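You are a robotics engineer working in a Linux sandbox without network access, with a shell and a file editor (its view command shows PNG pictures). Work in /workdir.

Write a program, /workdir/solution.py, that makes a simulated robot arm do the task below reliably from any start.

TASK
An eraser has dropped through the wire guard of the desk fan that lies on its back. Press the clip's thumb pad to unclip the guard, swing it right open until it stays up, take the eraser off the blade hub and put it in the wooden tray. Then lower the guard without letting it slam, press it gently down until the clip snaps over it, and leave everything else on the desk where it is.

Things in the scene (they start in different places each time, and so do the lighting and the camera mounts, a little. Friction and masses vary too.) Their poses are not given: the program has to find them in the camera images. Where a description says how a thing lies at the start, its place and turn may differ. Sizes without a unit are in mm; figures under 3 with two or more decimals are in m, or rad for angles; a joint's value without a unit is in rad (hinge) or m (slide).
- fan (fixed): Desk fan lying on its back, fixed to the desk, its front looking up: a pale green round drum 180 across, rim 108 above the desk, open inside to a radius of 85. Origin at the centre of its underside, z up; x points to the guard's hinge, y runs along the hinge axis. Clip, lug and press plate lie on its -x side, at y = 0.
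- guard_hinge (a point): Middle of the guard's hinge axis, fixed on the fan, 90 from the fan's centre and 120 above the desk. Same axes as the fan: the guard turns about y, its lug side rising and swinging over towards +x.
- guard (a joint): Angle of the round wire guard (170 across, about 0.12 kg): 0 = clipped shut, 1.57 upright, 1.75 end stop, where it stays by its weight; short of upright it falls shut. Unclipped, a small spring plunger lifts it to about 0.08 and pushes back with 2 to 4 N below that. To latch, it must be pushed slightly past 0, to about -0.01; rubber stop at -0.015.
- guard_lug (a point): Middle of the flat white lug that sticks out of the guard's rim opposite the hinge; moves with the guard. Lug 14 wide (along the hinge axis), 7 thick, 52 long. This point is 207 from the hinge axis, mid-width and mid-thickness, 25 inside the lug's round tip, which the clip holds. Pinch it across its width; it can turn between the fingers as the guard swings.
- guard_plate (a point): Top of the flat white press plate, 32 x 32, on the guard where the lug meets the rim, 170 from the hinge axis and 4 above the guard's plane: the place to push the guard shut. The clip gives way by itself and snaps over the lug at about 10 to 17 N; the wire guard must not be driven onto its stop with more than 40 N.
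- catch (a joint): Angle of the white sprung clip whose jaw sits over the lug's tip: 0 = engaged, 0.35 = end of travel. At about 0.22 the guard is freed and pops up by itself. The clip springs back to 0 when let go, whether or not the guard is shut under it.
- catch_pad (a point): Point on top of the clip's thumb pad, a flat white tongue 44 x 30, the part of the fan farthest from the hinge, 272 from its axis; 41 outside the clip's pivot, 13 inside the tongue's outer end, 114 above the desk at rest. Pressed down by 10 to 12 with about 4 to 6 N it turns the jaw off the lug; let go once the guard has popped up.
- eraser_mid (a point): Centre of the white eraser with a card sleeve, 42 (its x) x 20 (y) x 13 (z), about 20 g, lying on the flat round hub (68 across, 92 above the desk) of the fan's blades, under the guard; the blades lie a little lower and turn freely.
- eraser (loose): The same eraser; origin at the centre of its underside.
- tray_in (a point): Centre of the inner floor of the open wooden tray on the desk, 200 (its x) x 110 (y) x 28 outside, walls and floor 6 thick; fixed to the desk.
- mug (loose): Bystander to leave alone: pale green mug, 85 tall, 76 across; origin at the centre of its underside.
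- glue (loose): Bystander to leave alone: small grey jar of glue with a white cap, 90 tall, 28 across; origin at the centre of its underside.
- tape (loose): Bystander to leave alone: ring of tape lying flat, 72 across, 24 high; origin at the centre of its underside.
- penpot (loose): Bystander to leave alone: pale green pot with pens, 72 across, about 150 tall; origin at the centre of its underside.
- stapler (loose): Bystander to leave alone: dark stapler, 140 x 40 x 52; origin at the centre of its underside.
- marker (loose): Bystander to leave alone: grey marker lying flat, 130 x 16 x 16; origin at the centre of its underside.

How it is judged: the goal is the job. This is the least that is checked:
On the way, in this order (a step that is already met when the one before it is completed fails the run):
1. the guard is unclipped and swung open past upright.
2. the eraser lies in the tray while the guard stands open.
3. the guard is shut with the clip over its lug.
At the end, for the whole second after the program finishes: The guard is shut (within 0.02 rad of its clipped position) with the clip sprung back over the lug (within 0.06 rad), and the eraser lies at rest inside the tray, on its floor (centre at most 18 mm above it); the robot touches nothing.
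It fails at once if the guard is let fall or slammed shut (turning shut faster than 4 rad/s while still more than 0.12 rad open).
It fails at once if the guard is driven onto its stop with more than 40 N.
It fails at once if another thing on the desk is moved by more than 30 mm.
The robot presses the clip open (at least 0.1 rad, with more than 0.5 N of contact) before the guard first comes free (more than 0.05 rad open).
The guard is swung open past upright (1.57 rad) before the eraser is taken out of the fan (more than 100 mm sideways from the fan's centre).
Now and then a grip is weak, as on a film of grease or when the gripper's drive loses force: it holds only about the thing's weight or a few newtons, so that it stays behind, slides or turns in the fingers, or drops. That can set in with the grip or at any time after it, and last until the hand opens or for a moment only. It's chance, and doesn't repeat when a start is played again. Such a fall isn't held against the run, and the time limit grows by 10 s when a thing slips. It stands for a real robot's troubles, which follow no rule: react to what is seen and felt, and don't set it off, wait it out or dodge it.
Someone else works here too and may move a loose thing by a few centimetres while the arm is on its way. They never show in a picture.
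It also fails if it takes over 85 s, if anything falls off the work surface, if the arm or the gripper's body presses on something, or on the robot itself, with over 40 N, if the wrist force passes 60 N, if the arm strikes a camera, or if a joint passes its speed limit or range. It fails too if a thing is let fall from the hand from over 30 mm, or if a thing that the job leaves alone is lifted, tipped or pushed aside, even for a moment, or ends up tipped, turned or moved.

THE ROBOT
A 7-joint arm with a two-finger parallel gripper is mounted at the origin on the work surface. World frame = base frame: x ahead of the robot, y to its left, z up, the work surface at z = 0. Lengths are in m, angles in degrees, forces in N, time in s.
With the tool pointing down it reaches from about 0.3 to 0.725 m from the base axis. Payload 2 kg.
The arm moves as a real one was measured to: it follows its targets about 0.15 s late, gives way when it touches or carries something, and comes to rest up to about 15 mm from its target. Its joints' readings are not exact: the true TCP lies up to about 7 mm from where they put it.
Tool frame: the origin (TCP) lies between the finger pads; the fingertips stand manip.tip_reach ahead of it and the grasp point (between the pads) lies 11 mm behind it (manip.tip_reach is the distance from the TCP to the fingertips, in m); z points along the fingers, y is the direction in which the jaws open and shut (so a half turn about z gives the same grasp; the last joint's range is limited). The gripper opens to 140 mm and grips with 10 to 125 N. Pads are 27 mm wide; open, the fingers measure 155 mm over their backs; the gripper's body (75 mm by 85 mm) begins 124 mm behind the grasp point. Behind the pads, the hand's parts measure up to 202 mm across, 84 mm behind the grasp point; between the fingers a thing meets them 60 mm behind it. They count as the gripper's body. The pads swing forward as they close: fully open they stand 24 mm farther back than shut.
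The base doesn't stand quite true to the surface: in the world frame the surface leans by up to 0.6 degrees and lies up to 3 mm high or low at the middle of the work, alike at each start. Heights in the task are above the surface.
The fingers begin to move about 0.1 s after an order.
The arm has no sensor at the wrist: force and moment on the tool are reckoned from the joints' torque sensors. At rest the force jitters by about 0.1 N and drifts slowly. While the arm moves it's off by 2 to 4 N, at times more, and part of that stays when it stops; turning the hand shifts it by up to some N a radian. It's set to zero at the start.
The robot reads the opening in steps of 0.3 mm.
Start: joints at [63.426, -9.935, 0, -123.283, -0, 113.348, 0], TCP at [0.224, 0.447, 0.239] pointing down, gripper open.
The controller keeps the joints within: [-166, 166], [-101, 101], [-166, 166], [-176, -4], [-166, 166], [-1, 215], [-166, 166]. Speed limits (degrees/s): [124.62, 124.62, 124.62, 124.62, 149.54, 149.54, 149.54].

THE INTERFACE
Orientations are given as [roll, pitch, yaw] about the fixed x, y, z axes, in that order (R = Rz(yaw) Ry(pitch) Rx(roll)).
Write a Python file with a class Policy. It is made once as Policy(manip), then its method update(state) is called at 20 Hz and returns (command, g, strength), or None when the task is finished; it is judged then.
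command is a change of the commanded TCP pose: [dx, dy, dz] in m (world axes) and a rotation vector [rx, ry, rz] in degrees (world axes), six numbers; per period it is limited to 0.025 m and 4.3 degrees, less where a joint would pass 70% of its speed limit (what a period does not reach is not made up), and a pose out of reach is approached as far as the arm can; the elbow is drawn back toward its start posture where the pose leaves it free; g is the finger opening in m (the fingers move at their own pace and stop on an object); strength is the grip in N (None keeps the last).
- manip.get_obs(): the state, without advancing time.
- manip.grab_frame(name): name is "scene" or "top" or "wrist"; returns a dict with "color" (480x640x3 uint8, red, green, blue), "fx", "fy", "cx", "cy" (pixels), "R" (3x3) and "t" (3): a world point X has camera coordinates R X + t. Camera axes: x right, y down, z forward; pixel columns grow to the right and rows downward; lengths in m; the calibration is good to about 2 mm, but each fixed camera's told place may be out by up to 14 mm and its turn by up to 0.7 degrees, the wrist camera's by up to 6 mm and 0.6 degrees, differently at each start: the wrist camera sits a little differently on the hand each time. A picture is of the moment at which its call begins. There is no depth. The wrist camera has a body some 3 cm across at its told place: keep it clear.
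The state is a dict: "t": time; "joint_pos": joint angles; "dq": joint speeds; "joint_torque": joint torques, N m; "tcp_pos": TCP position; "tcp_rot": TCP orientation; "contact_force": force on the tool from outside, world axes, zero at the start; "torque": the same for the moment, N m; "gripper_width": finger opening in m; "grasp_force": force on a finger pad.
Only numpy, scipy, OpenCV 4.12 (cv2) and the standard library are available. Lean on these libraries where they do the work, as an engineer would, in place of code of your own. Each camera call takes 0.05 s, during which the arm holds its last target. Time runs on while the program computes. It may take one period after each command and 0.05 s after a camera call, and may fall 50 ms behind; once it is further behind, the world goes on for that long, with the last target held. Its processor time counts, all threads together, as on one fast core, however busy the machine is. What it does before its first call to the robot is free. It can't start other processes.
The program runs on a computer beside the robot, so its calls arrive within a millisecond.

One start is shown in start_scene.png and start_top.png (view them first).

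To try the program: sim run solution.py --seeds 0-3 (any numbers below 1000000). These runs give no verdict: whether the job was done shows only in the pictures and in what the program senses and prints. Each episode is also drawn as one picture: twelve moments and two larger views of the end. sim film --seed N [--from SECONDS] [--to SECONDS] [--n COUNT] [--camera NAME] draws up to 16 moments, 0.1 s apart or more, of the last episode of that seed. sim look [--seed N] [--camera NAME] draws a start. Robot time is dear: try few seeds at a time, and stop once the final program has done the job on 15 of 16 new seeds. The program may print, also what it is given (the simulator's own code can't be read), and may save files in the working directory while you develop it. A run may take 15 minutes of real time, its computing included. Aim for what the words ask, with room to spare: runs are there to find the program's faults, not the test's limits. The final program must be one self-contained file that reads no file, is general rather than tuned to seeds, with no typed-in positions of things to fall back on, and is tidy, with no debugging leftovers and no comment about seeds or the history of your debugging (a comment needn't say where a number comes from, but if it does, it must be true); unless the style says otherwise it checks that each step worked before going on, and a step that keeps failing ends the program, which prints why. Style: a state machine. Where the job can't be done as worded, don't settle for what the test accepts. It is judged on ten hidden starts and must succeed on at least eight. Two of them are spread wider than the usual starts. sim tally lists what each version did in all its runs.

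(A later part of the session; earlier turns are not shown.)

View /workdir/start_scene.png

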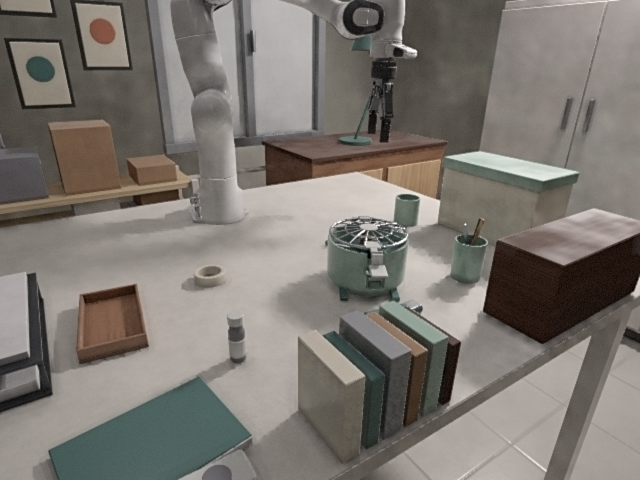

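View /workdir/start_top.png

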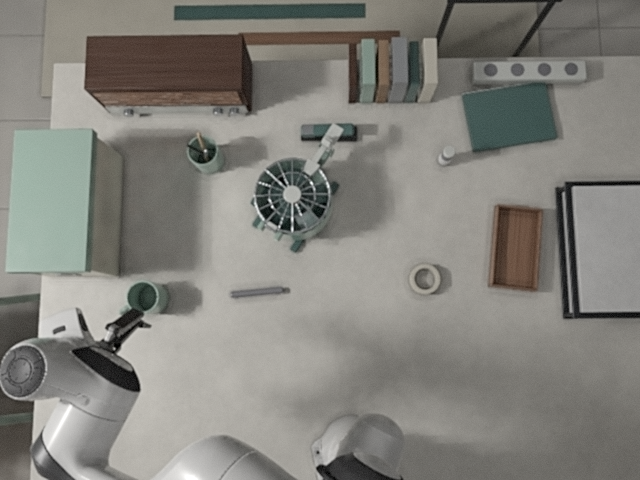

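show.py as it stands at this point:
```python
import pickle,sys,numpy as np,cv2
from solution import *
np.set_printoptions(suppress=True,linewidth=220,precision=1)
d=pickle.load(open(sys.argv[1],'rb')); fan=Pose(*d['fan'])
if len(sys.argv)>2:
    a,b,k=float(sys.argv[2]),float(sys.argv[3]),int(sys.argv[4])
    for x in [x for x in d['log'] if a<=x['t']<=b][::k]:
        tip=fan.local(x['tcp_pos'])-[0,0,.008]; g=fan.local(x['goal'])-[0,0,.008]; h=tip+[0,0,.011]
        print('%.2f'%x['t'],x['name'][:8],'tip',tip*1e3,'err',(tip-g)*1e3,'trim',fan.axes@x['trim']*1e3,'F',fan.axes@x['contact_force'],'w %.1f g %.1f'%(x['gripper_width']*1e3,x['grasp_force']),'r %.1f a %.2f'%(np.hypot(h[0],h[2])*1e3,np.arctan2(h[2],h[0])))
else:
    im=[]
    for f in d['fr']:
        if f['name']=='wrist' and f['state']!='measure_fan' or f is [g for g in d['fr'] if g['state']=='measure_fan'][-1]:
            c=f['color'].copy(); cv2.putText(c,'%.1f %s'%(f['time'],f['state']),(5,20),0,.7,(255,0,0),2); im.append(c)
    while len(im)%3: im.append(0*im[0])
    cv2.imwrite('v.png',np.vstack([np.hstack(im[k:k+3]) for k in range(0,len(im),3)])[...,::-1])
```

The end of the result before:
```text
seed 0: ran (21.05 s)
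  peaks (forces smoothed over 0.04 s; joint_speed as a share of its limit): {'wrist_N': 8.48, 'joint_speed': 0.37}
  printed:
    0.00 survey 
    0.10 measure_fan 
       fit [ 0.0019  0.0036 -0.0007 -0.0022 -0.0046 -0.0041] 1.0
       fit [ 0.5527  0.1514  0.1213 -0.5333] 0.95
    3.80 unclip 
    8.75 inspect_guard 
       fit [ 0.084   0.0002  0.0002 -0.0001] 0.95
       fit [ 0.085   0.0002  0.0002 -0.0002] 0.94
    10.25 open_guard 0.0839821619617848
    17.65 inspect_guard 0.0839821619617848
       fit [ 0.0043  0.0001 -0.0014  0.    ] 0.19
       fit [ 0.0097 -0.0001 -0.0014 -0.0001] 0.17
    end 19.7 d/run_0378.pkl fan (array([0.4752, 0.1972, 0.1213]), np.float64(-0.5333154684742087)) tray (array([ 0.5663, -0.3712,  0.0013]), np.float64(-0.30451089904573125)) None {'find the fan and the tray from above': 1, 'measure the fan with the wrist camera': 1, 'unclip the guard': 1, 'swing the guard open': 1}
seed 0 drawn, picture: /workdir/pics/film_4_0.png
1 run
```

```bash
cd /workdir; python3 show.py d/run_0378.pkl 3.8 19 2; python3 show.py d/run_0378.pkl
```

View /workdir/v.png

View /workdir/pics/film_4_0.png

```text
3.80 unclip tip [190.7   5.2  58.1] err [ 1.8  2.3 -0.6] trim [-3.2 -3.4  2.2] F [10.9 -5.3 -0.9] w 139.9 g 0.0 r 202.9 a 0.35
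3.95 unclip tip [190.1   4.2  58. ] err [-1.7  1.4 -0.3] trim [-3.6 -3.8  2.4] F [10.7 -5.3 -0.9] w 139.9 g 0.0 r 202.2 a 0.35
4.05 unclip tip [189.8   3.7  58.4] err [-11.4   1.1   1.7] trim [-3.9 -4.1  2.5] F [10.2 -5.1 -1.1] w 117.6 g 0.0 r 202.1 a 0.35
4.15 unclip tip [190.8   2.4  58.5] err [-26.2   0.3   4.2] trim [-3.9 -4.1  2.5] F [ 9.7 -4.4 -1.2] w 92.6 g 0.0 r 203.1 a 0.35
4.25 unclip tip [194.6  -1.7  58.4] err [-41.   -3.1   7. ] trim [-3.9 -4.1  2.5] F [ 9.7 -4.6 -0.7] w 67.6 g 0.0 r 206.6 a 0.34
4.35 unclip tip [205.9  -6.1  58.6] err [-48.3  -7.   10.1] trim [-3.9 -4.1  2.5] F [ 8.9 -6.3 -1.8] w 42.8 g 0.0 r 217.4 a 0.33
4.45 unclip tip [225.2  -9.   57.4] err [-44.8  -9.3  11.4] trim [-3.9 -4.1  2.5] F [10.  -6.2 -0.7] w 17.7 g 0.0 r 235.4 a 0.29
4.55 unclip tip [247.6  -9.8  53.5] err [-31.9  -9.9   9. ] trim [-3.9 -4.1  2.5] F [10.6 -6.1  0.4] w 0.3 g 0.0 r 255.8 a 0.25
4.65 unclip tip [266.7  -9.4  48.1] err [-15.6  -9.4   4.1] trim [-3.6 -2.8  2.2] F [10.8 -6.5 -0.5] w 0.0 g 0.0 r 273.2 a 0.22
4.75 unclip tip [278.4  -8.4  43.7] err [-4.1 -8.4  0. ] trim [-3.1 -0.4  2.3] F [11.2 -6.4 -0.7] w 0.0 g 0.0 r 283.7 a 0.19
4.85 unclip tip [282.9  -5.4  42. ] err [ 0.4 -5.4  2.2] trim [-3.1  1.4  2.8] F [11.  -6.5 -0.9] w 0.0 g 0.0 r 287.8 a 0.19
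4.95 unclip tip [282.9  -0.9  42.6] err [ 0.4 -0.9 10. ] trim [-3.3  2.   3.2] F [10.3 -5.7 -0.6] w 0.0 g 0.0 r 287.9 a 0.19
5.05 unclip tip [281.4   2.5  41.6] err [-1.1  2.5 16.6] trim [-3.1  1.5  3. ] F [10.1 -5.7  0.3] w 0.0 g 0.0 r 286.3 a 0.18
5.15 unclip tip [279.6   2.9  36.4] err [-2.9  2.9 19.1] trim [-2.4  0.6  1.9] F [ 9.7 -6.2  0.2] w 0.0 g 0.0 r 283.6 a 0.17
5.25 unclip tip [278.5   1.2  28.2] err [-4.   1.2 18.5] trim [-1.2  0.1  0.9] F [10.2 -6.6  0.2] w 0.0 g 0.0 r 281.2 a 0.14
5.35 unclip tip [277.5  -1.4  18.8] err [-5.  -1.4 15.2] trim [0.2 0.3 0.3] F [10.  -5.8 -0.5] w 0.0 g 0.0 r 279.1 a 0.11
5.45 unclip tip [277.9  -2.6  10. ] err [-4.6 -2.6  8. ] trim [1.6 1.1 0.1] F [10.5 -6.3 -0.4] w 0.0 g 0.0 r 278.7 a 0.08
5.55 unclip tip [279.   -2.1   3. ] err [-3.5 -2.1  1. ] trim [2.8 1.8 0.2] F [10.7 -6.  -1. ] w 0.0 g 0.0 r 279.3 a 0.05
5.65 unclip tip [279.6  -1.4  -0.1] err [-2.9 -1.4 -2.1] trim [3.7 2.2 0.7] F [10.3 -6.1 -1.3] w 0.0 g 0.0 r 279.8 a 0.04
5.75 unclip tip [280.   -0.8   0. ] err [-2.5 -0.8 -2. ] trim [4.5 2.5 1.3] F [10.5 -6.1 -0.7] w 0.0 g 0.0 r 280.2 a 0.04
5.85 unclip tip [280.7  -0.2   1. ] err [-1.8 -0.2 -1. ] trim [5.1 2.6 1.7] F [10.2 -5.8 -0.9] w 0.0 g 0.0 r 280.9 a 0.04
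5.95 unclip tip [281.6   0.2   2.1] err [-0.9  0.2  0.1] trim [5.4 2.6 1.8] F [10.7 -6.  -1. ] w 0.0 g 0.0 r 281.9 a 0.05
6.05 unclip tip [282.4   0.3   2.8] err [-0.1  0.3  0.8] trim [5.5 2.5 1.6] F [10.4 -5.9 -0.9] w 0.0 g 0.0 r 282.7 a 0.05
6.15 unclip tip [282.7   0.2   3. ] err [0.2 0.2 3.5] trim [5.5 2.4 1.6] F [10.4 -5.6 -1.1] w 0.0 g 0.0 r 283.0 a 0.05
6.25 unclip tip [282.7   0.1   2.8] err [0.2 0.1 5.8] trim [5.4 2.4 1.6] F [10.4 -5.7 -1. ] w 0.0 g 0.0 r 283.0 a 0.05
6.35 unclip tip [282.4  -0.    1.8] err [-0.1 -0.   7.3] trim [5.4 2.4 1.6] F [10.5 -5.3 -0.6] w 0.0 g 0.0 r 282.7 a 0.05
6.45 unclip tip [281.9  -0.3  -0.6] err [-0.6 -0.3  7.4] trim [5.5 2.4 1.6] F [10.5 -5.4 -0.6] w 0.0 g 0.0 r 282.1 a 0.04
6.55 unclip tip [282.1  -0.3  -3.5] err [-0.4 -0.3  7. ] trim [5.7 2.5 1.6] F [10.5 -5.6 -0.5] w 0.0 g 0.0 r 282.2 a 0.03
6.65 unclip tip [282.7  -0.2  -6.2] err [-0.3 -0.2  6.8] trim [5.7 2.6 1.6] F [10.1 -5.7  1.3] w 0.0 g 1.1 r 282.7 a 0.02
6.75 unclip tip [283.1  -0.2  -7.2] err [-0.7 -0.2  8.3] trim [5.6 2.6 1.6] F [ 9.9 -5.4  2.4] w 0.0 g 1.4 r 283.1 a 0.01
6.85 unclip tip [283.3  -0.2  -7.7] err [-1.3 -0.2 10.3] trim [5.6 2.6 1.6] F [ 9.8 -5.4  2.6] w 0.0 g 1.5 r 283.4 a 0.01
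6.95 unclip tip [284.3  -0.2  -9.1] err [-1.3 -0.2 11.4] trim [5.6 2.6 1.6] F [ 9.8 -5.4  3.3] w 0.0 g 1.7 r 284.3 a 0.01
7.05 unclip tip [285.7  -0.2 -11.7] err [-0.7 -0.2 11.3] trim [5.6 2.6 1.6] F [10.3 -5.6  2.6] w 0.0 g 1.6 r 285.7 a -0.00
7.15 unclip tip [287.4  -0.2 -15. ] err [ 0.  -0.2 10.5] trim [5.6 2.6 1.6] F [10.1 -5.5  3.3] w 0.0 g 1.9 r 287.4 a -0.01
7.25 unclip tip [288.5  -0.1 -17.8] err [ 0.3 -0.1 10.2] trim [5.6 2.6 1.6] F [10.6 -5.   3. ] w 0.0 g 2.0 r 288.6 a -0.02
7.35 unclip tip [289.1  -0.1 -19.6] err [ 0.1 -0.1 10.9] trim [5.6 2.6 1.6] F [10.8 -5.1  3.5] w 0.0 g 2.0 r 289.2 a -0.03
7.45 unclip tip [289.7  -0.2 -21.4] err [ 0.6 -0.2  9.1] trim [5.6 2.6 1.6] F [11.2 -5.4  3.4] w 0.0 g 2.1 r 289.9 a -0.04
7.55 unclip tip [289.9   0.  -21.6] err [0.9 0.  8.9] trim [5.6 2.6 1.6] F [ 9.3 -6.2  6.9] w 0.0 g 3.6 r 290.1 a -0.04
7.65 unclip tip [289.9   0.  -21.7] err [0.8 0.  8.8] trim [5.6 2.6 1.6] F [ 9.2 -6.2  7.2] w 0.0 g 3.4 r 290.1 a -0.04
7.75 unclip tip [289.9   0.  -21.7] err [0.9 0.  8.2] trim [5.6 2.6 1.6] F [ 9.3 -6.1  7.3] w 0.0 g 3.7 r 290.1 a -0.04
7.85 unclip tip [289.9   0.  -21.7] err [1.2 0.  4.6] trim [5.6 2.6 1.6] F [ 9.2 -6.1  7.3] w 0.0 g 3.6 r 290.1 a -0.04
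7.95 unclip tip [290.    0.1 -21.6] err [ 2.   0.1 -3.2] trim [5.6 2.6 1.6] F [ 8.7 -6.4  6.1] w 0.0 g 2.9 r 290.2 a -0.04
8.05 unclip tip [290.3   0.4 -21.1] err [  3.3   0.4 -13.6] trim [5.6 2.6 1.6] F [ 9.3 -5.9  1.9] w 0.0 g 1.4 r 290.5 a -0.03
8.15 unclip tip [292.4   2.3 -17.9] err [  6.4   2.3 -21.8] trim [5.6 2.6 1.6] F [ 9.3 -5.9  0.9] w 0.0 g 1.1 r 292.5 a -0.02
8.25 unclip tip [295.2   5.5  -9.7] err [ 10.2   5.5 -25.1] trim [5.6 2.6 1.6] F [ 9.5 -6.3  0.6] w 0.0 g 0.7 r 295.2 a 0.00
8.35 unclip tip [296.3   7.6   1.9] err [ 12.3   7.6 -24.8] trim [5.6 2.6 1.6] F [10.6 -6.   0. ] w 0.0 g 0.0 r 296.6 a 0.04
8.45 unclip tip [296.4   8.3  14.2] err [ 13.2   8.3 -22.2] trim [5.6 2.6 1.6] F [10.2 -5.5  0.1] w 0.0 g 0.0 r 297.5 a 0.08
8.55 unclip tip [295.4   8.2  26. ] err [ 12.7   8.2 -16.1] trim [5.6 2.6 1.6] F [10.2 -5.1 -0.1] w 0.0 g 0.0 r 297.7 a 0.12
8.65 unclip tip [294.2   7.9  36.1] err [11.7  7.9 -7.8] trim [5.6 2.6 1.6] F [10.4 -5.7  0.3] w 0.0 g 0.0 r 297.9 a 0.16
8.75 inspect_ tip [293.2   7.7  42.3] err [10.9  7.7 -1.7] trim [5.  2.  1.6] F [10.3 -5.4  0.2] w 0.0 g 0.0 r 298.0 a 0.18
8.85 inspect_ tip [292.7   7.5  43.8] err [14.   7.5 -0.9] trim [3.6 0.7 1.6] F [10.3 -5.4 -0.5] w 0.0 g 0.0 r 297.8 a 0.18
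8.95 inspect_ tip [292.2   7.   43.5] err [25.   7.  -3.1] trim [ 2.2 -0.4  1.7] F [10.5 -5.6 -0.6] w 22.3 g 0.0 r 297.2 a 0.18
9.05 inspect_ tip [290.3   7.7  43.3] err [42.7  7.7 -6.8] trim [ 2.2 -0.4  1.7] F [11.6 -6.  -0.6] w 41.7 g 0.0 r 295.4 a 0.18
9.15 inspect_ tip [280.9   8.8  43.3] err [ 56.    8.8 -10.6] trim [ 2.2 -0.4  1.7] F [12.  -5.7 -1. ] w 42.0 g 0.0 r 286.1 a 0.19
9.25 inspect_ tip [262.2  10.2  46.5] err [ 56.9  10.2 -10.9] trim [ 2.2 -0.4  1.7] F [11.9 -6.  -0.5] w 42.0 g 0.0 r 268.5 a 0.22
9.35 inspect_ tip [236.9  11.2  52.9] err [43.1 11.2 -6.4] trim [ 2.2 -0.4  1.7] F [11.7 -4.4 -1. ] w 42.0 g 0.0 r 245.3 a 0.26
9.45 inspect_ tip [212.3  10.7  59.8] err [22.1 10.7 -0.1] trim [ 1.9 -1.6  1.3] F [ 9.  -5.1 -0.6] w 42.0 g 0.0 r 223.8 a 0.32
9.55 inspect_ tip [195.9   7.6  64. ] err [5.9 7.6 4. ] trim [ 1.3 -4.   0. ] F [ 9.1 -5.  -0.5] w 42.0 g 0.0 r 209.7 a 0.37
9.65 inspect_ tip [189.3   2.4  64.1] err [-0.7  2.4  4.1] trim [ 1.3 -5.1 -1.3] F [ 9.9 -6.5 -0. ] w 42.0 g 0.0 r 203.6 a 0.38
9.75 inspect_ tip [188.1  -1.8  61. ] err [-1.9 -1.8  1. ] trim [ 1.9 -4.9 -1.9] F [10.6 -6.9 -0.6] w 42.0 g 0.0 r 201.4 a 0.37
9.85 inspect_ tip [188.7  -3.6  57.5] err [-1.3 -3.6 -2.5] trim [ 2.4 -3.9 -1.4] F [11.2 -6.4 -0.5] w 42.0 g 0.0 r 200.7 a 0.35
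9.95 inspect_ tip [189.1  -3.7  56.3] err [-0.9 -3.7 -3.7] trim [ 2.7 -2.8 -0.3] F [10.8 -6.4 -0.1] w 42.0 g 0.0 r 200.7 a 0.34
10.05 inspect_ tip [189.6  -3.2  56.6] err [-0.4 -3.2 -3.4] trim [ 2.8 -1.8  0.8] F [10.5 -6.4  0. ] w 42.0 g 0.0 r 201.3 a 0.34
10.15 inspect_ tip [189.9  -3.   56.7] err [-0.1 -3.  -3.3] trim [ 2.9 -0.9  1.8] F [10.7 -6.2  0.1] w 42.0 g 0.0 r 201.6 a 0.34
10.25 open_gua tip [190.   -2.9  57.2] err [-0.1 -2.9 -2.5] trim [2.9 0.  2.6] F [10.8 -6.5  0. ] w 42.0 g 0.0 r 201.9 a 0.34
10.40 open_gua tip [190.1  -2.3  58.5] err [-0.9 -2.3  1.6] trim [2.9 0.7 3.1] F [10.8 -6.4  0.1] w 42.0 g 0.0 r 202.4 a 0.35
10.50 open_gua tip [190.1  -1.8  59. ] err [-2.8 -1.8  7.4] trim [2.9 1.3 3.4] F [10.7 -6.2  0.2] w 42.0 g 0.0 r 202.5 a 0.35
10.60 open_gua tip [190.   -1.6  58.9] err [-4.7 -1.6 13. ] trim [3.1 1.8 3.1] F [10.8 -6.3  0.4] w 42.0 g 0.0 r 202.4 a 0.35
10.70 open_gua tip [190.4  -1.3  57.2] err [-6.1 -1.3 16.8] trim [3.7 2.2 1.7] F [10.8 -6.2  1. ] w 42.0 g 0.0 r 202.3 a 0.34
10.80 open_gua tip [191.8  -0.2  51.7] err [-6.7 -0.2 17. ] trim [ 4.6  2.3 -0.1] F [10.4 -6.2  1. ] w 42.0 g 0.0 r 201.8 a 0.32
10.90 open_gua tip [193.7   1.2  43.5] err [-6.6  1.2 14.3] trim [ 5.4  2.1 -1.3] F [10.  -5.4  0.6] w 42.0 g 0.0 r 201.3 a 0.27
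11.00 open_gua tip [196.5   1.7  34.6] err [-5.7  1.7 11. ] trim [ 6.1  1.6 -1.5] F [10.4 -5.  -1. ] w 42.0 g 0.0 r 201.7 a 0.23
11.10 open_gua tip [199.5   1.4  26.8] err [-4.5  1.4  8.9] trim [ 6.4  1.2 -0.9] F [10.3 -6.  -1.2] w 42.0 g 0.0 r 203.1 a 0.19
11.20 open_gua tip [202.4   0.6  21. ] err [-2.7  0.6  8.8] trim [ 6.4  0.9 -0.1] F [10.  -6.  -1.5] w 42.0 g 0.0 r 204.9 a 0.16
11.30 open_gua tip [204.6   0.1  16.5] err [-0.7  0.1  9. ] trim [6.3 0.8 0.4] F [ 9.6 -6.5 -1.2] w 42.0 g 0.0 r 206.4 a 0.13
11.40 open_gua tip [205.9   0.1  12.5] err [0.6 0.1 6.2] trim [6.1 0.8 0.4] F [ 9.6 -6.4 -1. ] w 42.0 g 0.0 r 207.2 a 0.11
11.50 open_gua tip [206.5   0.5   8.7] err [1.2 0.5 2.4] trim [5.7 0.7 0.1] F [ 9.6 -6.1 -1.7] w 42.0 g 0.0 r 207.4 a 0.10
11.60 open_gua tip [206.7   0.6   6.6] err [1.4 0.6 0.3] trim [ 5.3  0.5 -0.1] F [ 9.7 -5.9 -1.5] w 42.0 g 0.0 r 207.4 a 0.08
11.70 open_gua tip [206.8   0.7   6.4] err [1.5 0.7 0.1] trim [ 4.9  0.3 -0.1] F [ 9.8 -5.9 -1.1] w 42.0 g 0.0 r 207.5 a 0.08
11.80 open_gua tip [206.8   0.7   6.4] err [1.5 0.7 0.1] trim [ 4.4  0.1 -0.2] F [ 9.9 -5.8 -1.1] w 42.0 g 0.0 r 207.5 a 0.08
11.90 open_gua tip [206.7   0.7   6.4] err [1.5 0.7 0.1] trim [ 4.  -0.1 -0.2] F [10.  -5.8 -1.1] w 42.0 g 0.0 r 207.5 a 0.08
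12.00 open_gua tip [206.6   0.6   6.1] err [ 1.3  0.6 -0.1] trim [ 3.8 -0.2 -0.2] F [10.  -5.8 -1.2] w 42.0 g 0.0 r 207.3 a 0.08
12.10 open_gua tip [206.4   0.4   5.8] err [ 1.1  0.4 -0.5] trim [ 3.8 -0.2 -0.2] F [10.  -5.9 -1.3] w 42.0 g 0.0 r 207.1 a 0.08
12.20 open_gua tip [206.3   0.4   5.6] err [ 1.   0.4 -0.7] trim [ 3.8 -0.2 -0.2] F [10.1 -5.7 -1.2] w 19.7 g 0.0 r 207.0 a 0.08
12.30 open_gua tip [206.3   0.4   5.6] err [ 1.1  0.4 -0.8] trim [ 3.8 -0.2 -0.2] F [ 9.3 -6.1  0.5] w 12.7 g 24.7 r 207.0 a 0.08
12.40 open_gua tip [206.3   0.4   5.6] err [ 1.2  0.4 -2.4] trim [ 3.8 -0.2 -0.2] F [ 9.2 -6.2  0.7] w 12.7 g 24.7 r 207.0 a 0.08
12.50 open_gua tip [206.3   0.4   5.6] err [ 2.   0.4 -7.8] trim [ 3.8 -0.2 -0.2] F [ 9.4 -6.   0.4] w 12.7 g 24.6 r 207.0 a 0.08
12.60 open_gua tip [206.4   0.4   5.9] err [  3.4   0.4 -16.7] trim [ 3.8 -0.2 -0.2] F [ 9.5 -5.9 -2.2] w 12.7 g 24.4 r 207.1 a 0.08
12.70 open_gua tip [206.6   0.7   7.6] err [  5.7   0.7 -25.6] trim [ 3.8 -0.2 -0.2] F [ 5.9 -7.8 -4.1] w 12.7 g 24.3 r 207.4 a 0.09
12.80 open_gua tip [206.1   0.7  12.9] err [  7.8   0.7 -30.9] trim [ 3.8 -0.2 -0.2] F [ 6.7 -7.  -5.2] w 12.7 g 24.2 r 207.4 a 0.12
12.90 open_gua tip [204.7   0.7  22.9] err [  9.6   0.7 -31.4] trim [ 3.8 -0.2 -0.2] F [ 7.4 -7.8 -4.3] w 12.7 g 24.3 r 207.5 a 0.16
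13.00 open_gua tip [202.2   0.6  35.6] err [ 10.8   0.6 -28.9] trim [ 3.8 -0.2 -0.2] F [ 8.3 -7.5 -3.4] w 12.7 g 24.3 r 207.5 a 0.23
13.10 open_gua tip [199.    0.6  47.9] err [ 11.9   0.6 -26.7] trim [ 3.8 -0.2 -0.2] F [ 8.5 -7.1 -3.3] w 12.7 g 24.4 r 207.5 a 0.29
13.20 open_gua tip [195.6   0.6  58.5] err [ 13.3   0.6 -25.9] trim [ 3.8 -0.2 -0.2] F [ 8.9 -7.8 -3.1] w 12.7 g 24.5 r 207.6 a 0.34
13.30 open_gua tip [192.    0.6  68. ] err [ 15.1   0.6 -26. ] trim [ 3.8 -0.2 -0.2] F [ 9.4 -8.9 -4. ] w 12.7 g 24.6 r 207.6 a 0.39
13.40 open_gua tip [188.    0.6  77.2] err [ 16.9   0.6 -26. ] trim [ 3.8 -0.2 -0.2] F [ 8.4 -8.8 -3.6] w 12.7 g 24.7 r 207.7 a 0.44
13.50 open_gua tip [183.4   0.5  86.7] err [ 18.5   0.5 -25.4] trim [ 3.8 -0.2 -0.2] F [ 8.3 -8.4 -3.4] w 12.7 g 24.8 r 207.8 a 0.49
13.60 open_gua tip [178.    0.5  96.3] err [ 19.9   0.5 -24.4] trim [ 3.8 -0.2 -0.2] F [ 9.4 -8.6 -3.5] w 12.7 g 24.9 r 207.8 a 0.54
13.70 open_gua tip [172.1   0.4 105.7] err [ 21.2   0.4 -23.2] trim [ 3.8 -0.2 -0.2] F [ 9.9 -9.1 -4.1] w 12.7 g 25.0 r 207.9 a 0.60
13.80 open_gua tip [165.8   0.4 114.8] err [ 22.5   0.4 -21.9] trim [ 3.8 -0.2 -0.2] F [10.4 -8.6 -4.1] w 12.7 g 25.2 r 208.1 a 0.65
13.90 open_gua tip [159.    0.3 123.3] err [ 23.8   0.3 -20.7] trim [ 3.8 -0.2 -0.2] F [ 8.9 -8.6 -3.8] w 12.7 g 25.4 r 208.2 a 0.70
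14.00 open_gua tip [151.9   0.3 131.6] err [ 25.1   0.3 -19.5] trim [ 3.8 -0.2 -0.2] F [ 9.2 -8.9 -3.9] w 12.7 g 25.7 r 208.3 a 0.75
14.10 open_gua tip [144.5   0.2 139.2] err [ 26.6   0.2 -18.4] trim [ 3.8 -0.2 -0.2] F [ 9.5 -9.5 -3.9] w 12.7 g 25.9 r 208.4 a 0.80
14.20 open_gua tip [136.9   0.1 146.4] err [ 28.    0.1 -17.2] trim [ 3.8 -0.2 -0.2] F [10.1 -9.8 -3.9] w 12.7 g 26.3 r 208.6 a 0.85
14.30 open_gua tip [128.7   0.  153.3] err [ 29.2   0.  -15.8] trim [ 3.8 -0.2 -0.2] F [ 10.3 -10.1  -3.6] w 12.7 g 26.5 r 208.7 a 0.91
14.40 open_gua tip [120.   -0.1 159.9] err [ 30.3  -0.1 -14.2] trim [ 3.8 -0.2 -0.2] F [ 11.5 -10.5  -3.1] w 12.7 g 26.8 r 208.9 a 0.96
14.50 open_gua tip [111.2  -0.2 166.1] err [ 31.4  -0.2 -12.6] trim [ 3.8 -0.2 -0.2] F [ 11.6 -10.4  -2.6] w 12.7 g 27.2 r 209.1 a 1.01
14.60 open_gua tip [102.1  -0.3 171.7] err [ 32.5  -0.3 -10.9] trim [ 3.8 -0.2 -0.2] F [ 12.1 -10.9  -2.9] w 12.7 g 27.5 r 209.3 a 1.06
14.70 open_gua tip [ 92.8  -0.4 176.8] err [33.5 -0.4 -9.2] trim [ 3.8 -0.2 -0.2] F [ 12.3 -10.5  -2.7] w 12.7 g 27.6 r 209.5 a 1.11
14.80 open_gua tip [ 83.2  -0.5 181.5] err [34.5 -0.5 -7.4] trim [ 3.8 -0.2 -0.2] F [ 12.8 -10.6  -1.9] w 12.7 g 27.9 r 209.7 a 1.16
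14.90 open_gua tip [ 73.4  -0.6 185.7] err [35.4 -0.6 -5.5] trim [ 3.8 -0.2 -0.2] F [ 13.4 -10.9  -0.7] w 12.7 g 28.1 r 210.0 a 1.21
15.00 open_gua tip [ 63.3  -0.7 189.5] err [36.1 -0.7 -3.5] trim [ 3.8 -0.2 -0.2] F [ 12.9 -10.8  -0.2] w 12.7 g 28.3 r 210.2 a 1.26
15.10 open_gua tip [ 53.1  -0.8 192.7] err [36.7 -0.8 -1.4] trim [ 3.8 -0.2 -0.2] F [ 12.9 -11.1   1.5] w 12.7 g 28.5 r 210.5 a 1.32
15.20 open_gua tip [ 42.7  -1.  195.5] err [37.2 -1.   0.8] trim [ 3.8 -0.2 -0.2] F [ 13.2 -11.8   2.8] w 12.7 g 28.7 r 210.8 a 1.37
15.30 open_gua tip [ 32.2  -1.1 197.7] err [37.7 -1.1  3. ] trim [ 3.8 -0.2 -0.2] F [ 13.8 -11.7   3.4] w 12.7 g 28.9 r 211.2 a 1.42
15.40 open_gua tip [ 21.7  -1.3 199.4] err [37.9 -1.3  5.3] trim [ 3.8 -0.2 -0.2] F [ 13.3 -11.8   3.8] w 12.7 g 29.2 r 211.5 a 1.47
15.50 open_gua tip [ 11.   -1.4 200.6] err [36.4 -1.4  7.3] trim [ 3.8 -0.2 -0.2] F [ 12.8 -11.7   5.2] w 12.7 g 29.3 r 211.9 a 1.52
15.60 open_gua tip [  0.1  -1.7 201.3] err [31.  -1.7  8.6] trim [ 3.8 -0.2 -0.2] F [ 13.2 -11.    5.7] w 12.7 g 29.5 r 212.3 a 1.57
15.70 open_gua tip [ -9.8  -2.  201.4] err [22.7 -2.   9. ] trim [ 3.8 -0.2 -0.2] F [12.6 -8.1  5.9] w 12.7 g 29.5 r 212.7 a 1.62
15.80 open_gua tip [-16.8  -2.3 201.3] err [15.8 -2.3  8.9] trim [ 3.8 -0.2 -0.2] F [11.7 -6.5  4.9] w 12.7 g 29.6 r 212.9 a 1.65
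15.90 open_gua tip [-19.6  -2.4 201.2] err [13.  -2.4  8.8] trim [ 3.8 -0.2 -0.2] F [11.5 -6.1  5.5] w 12.7 g 29.6 r 213.1 a 1.66
16.00 open_gua tip [-19.7  -2.4 201.2] err [12.9 -2.4  8.8] trim [ 3.8 -0.2 -0.2] F [12.1 -5.7  6. ] w 12.7 g 29.7 r 213.1 a 1.66
16.10 open_gua tip [-19.7  -2.4 201.1] err [12.9 -2.4  8.8] trim [ 3.8 -0.2 -0.2] F [12.1 -5.6  6. ] w 12.7 g 29.7 r 213.1 a 1.66
16.20 open_gua tip [-19.7  -2.4 201.2] err [12.9 -2.4  8.8] trim [ 3.8 -0.2 -0.2] F [12.  -5.7  5.8] w 12.7 g 29.7 r 213.1 a 1.66
16.30 open_gua tip [-22.8  -3.6 197.2] err [ 9.8 -3.6  4.8] trim [ 3.8 -0.2 -0.2] F [10.3 -5.  -0.4] w 35.2 g 0.0 r 209.4 a 1.68
16.40 open_gua tip [-25.6  -5.1 193.1] err [ 7.1 -5.1  0.5] trim [ 2.9  0.3 -0.3] F [ 9.4 -5.7 -0.9] w 42.0 g 0.0 r 205.7 a 1.70
16.50 open_gua tip [-26.   -5.3 192.5] err [ 6.6 -5.3 -3. ] trim [ 1.2  1.4 -0.3] F [ 9.9 -5.3 -0.2] w 42.0 g 0.0 r 205.2 a 1.70
16.60 open_gua tip [-26.5  -5.  192.5] err [  6.   -5.  -12.4] trim [-0.5  2.5 -0.3] F [10.2 -5.3 -0.2] w 42.0 g 0.0 r 205.2 a 1.70
16.70 open_gua tip [-27.8  -3.5 193.3] err [  2.1  -3.5 -25.2] trim [-0.5  2.5 -0.3] F [ 9.5 -5.6 -1.9] w 42.0 g 0.0 r 206.2 a 1.71
16.80 open_gua tip [-27.1   1.2 200. ] err [ -6.1   1.2 -28.6] trim [-0.5  2.5 -0.3] F [ 9.6 -4.9 -2.9] w 42.0 g 0.0 r 212.7 a 1.70
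16.90 open_gua tip [-23.5   4.7 213.5] err [-18.2   4.7 -18.6] trim [-0.5  2.5 -0.3] F [10.4 -4.6 -0.6] w 42.0 g 0.0 r 225.7 a 1.68
17.00 open_gua tip [-16.2   3.9 227.4] err [-29.7   3.9  -4.9] trim [-0.5  2.5 -0.3] F [ 9.9 -6.1  0.8] w 42.0 g 0.0 r 239.0 a 1.64
17.10 open_gua tip [ -3.7   2.1 234.7] err [-36.2   2.1   2.3] trim [-0.5  2.5 -0.3] F [ 9.3 -5.7  1.8] w 42.0 g 0.0 r 245.8 a 1.59
17.20 open_gua tip [ 13.7   1.2 234.2] err [-38.    1.2   1.9] trim [-0.5  2.5 -0.3] F [ 9.5 -6.   0.1] w 42.0 g 0.0 r 245.6 a 1.51
17.30 open_gua tip [ 33.5   1.3 230.8] err [-36.3   1.3  -1.6] trim [-0.5  2.5 -0.3] F [10.4 -6.  -0.8] w 42.0 g 0.0 r 244.1 a 1.43
17.40 open_gua tip [ 53.9   2.7 228.4] err [-29.2   2.7  -4. ] trim [-0.5  2.5 -0.3] F [11.  -6.5 -0.9] w 42.0 g 0.0 r 245.4 a 1.35
17.50 open_gua tip [ 72.3   3.4 227.8] err [-16.7   3.4  -4.6] trim [-0.5  2.5 -0.3] F [11.5 -7.7 -1.3] w 42.0 g 0.0 r 249.5 a 1.28
17.60 open_gua tip [ 85.9   3.6 228.1] err [-4.1  3.6 -4.3] trim [-1.3  1.4  1. ] F [11.1 -7.1 -2.1] w 42.0 g 0.0 r 254.1 a 1.23
17.70 inspect_ tip [ 92.4   4.3 228.4] err [ 1.7  4.3 -2.9] trim [-2.3  0.2  2.2] F [10.7 -6.7 -2. ] w 42.0 g 0.0 r 256.6 a 1.20
17.80 inspect_ tip [ 92.8   4.6 229.6] err [-1.7  4.6  5. ] trim [-3.2 -1.2  3.2] F [ 9.4 -5.9 -1.7] w 42.0 g 0.0 r 257.8 a 1.20
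17.90 inspect_ tip [ 92.3   3.9 230.6] err [-10.9   3.9  20.9] trim [-3.5 -1.8  3.4] F [ 9.2 -6.3 -1.2] w 42.0 g 0.0 r 258.6 a 1.21
18.00 inspect_ tip [ 93.2   2.8 228.4] err [-21.8   2.8  39.1] trim [-3.5 -1.8  3.4] F [ 8.8 -5.4  1. ] w 42.0 g 0.0 r 256.9 a 1.20
18.10 inspect_ tip [ 96.4  -2.4 217.2] err [-31.1  -2.4  49.5] trim [-3.5 -1.8  3.4] F [ 8.8 -6.   1.8] w 42.0 g 0.0 r 247.8 a 1.17
18.20 inspect_ tip [107.1  -5.5 196.3] err [-32.9  -5.5  50.1] trim [-3.5 -1.8  3.4] F [ 9.5 -6.7 -0.1] w 42.0 g 0.0 r 233.3 a 1.09
18.30 inspect_ tip [121.3  -6.6 170.5] err [-31.2  -6.6  45.9] trim [-3.5 -1.8  3.4] F [11.7 -6.  -0.5] w 42.0 g 0.0 r 218.3 a 0.98
18.40 inspect_ tip [134.9  -6.8 145.8] err [-30.1  -6.8  42.7] trim [-3.5 -1.8  3.4] F [11.2 -6.3 -0.8] w 42.0 g 0.0 r 206.9 a 0.86
18.50 inspect_ tip [147.5  -6.9 124. ] err [-29.4  -6.9  41.3] trim [-3.5 -1.8  3.4] F [10.7 -5.9  0.4] w 42.0 g 0.0 r 199.9 a 0.74
18.60 inspect_ tip [159.5  -7.4 103.8] err [-25.9  -7.4  35.9] trim [-3.5 -1.8  3.4] F [10.7 -5.8 -0.1] w 42.0 g 0.0 r 196.5 a 0.62
18.70 inspect_ tip [171.   -8.3  84.3] err [-18.3  -8.3  23.1] trim [-3.5 -1.8  3.4] F [10.4 -6.  -1.3] w 42.0 g 0.0 r 195.8 a 0.51
18.80 inspect_ tip [180.   -8.9  67.9] err [-10.   -8.9   7.9] trim [-2.7  0.3  3.3] F [10.6 -5.7 -2. ] w 42.0 g 0.0 r 196.5 a 0.41
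18.90 inspect_ tip [184.5  -8.9  58.6] err [-5.5 -8.9 -1.4] trim [-2.   2.6  3.9] F [12.  -6.1 -2.3] w 42.0 g 0.0 r 197.2 a 0.36
19.00 inspect_ tip [185.6  -7.5  58. ] err [-4.4 -7.5 -2. ] trim [-1.1  4.7  4.6] F [10.8 -6.9 -1.4] w 42.0 g 0.0 r 198.0 a 0.36
```

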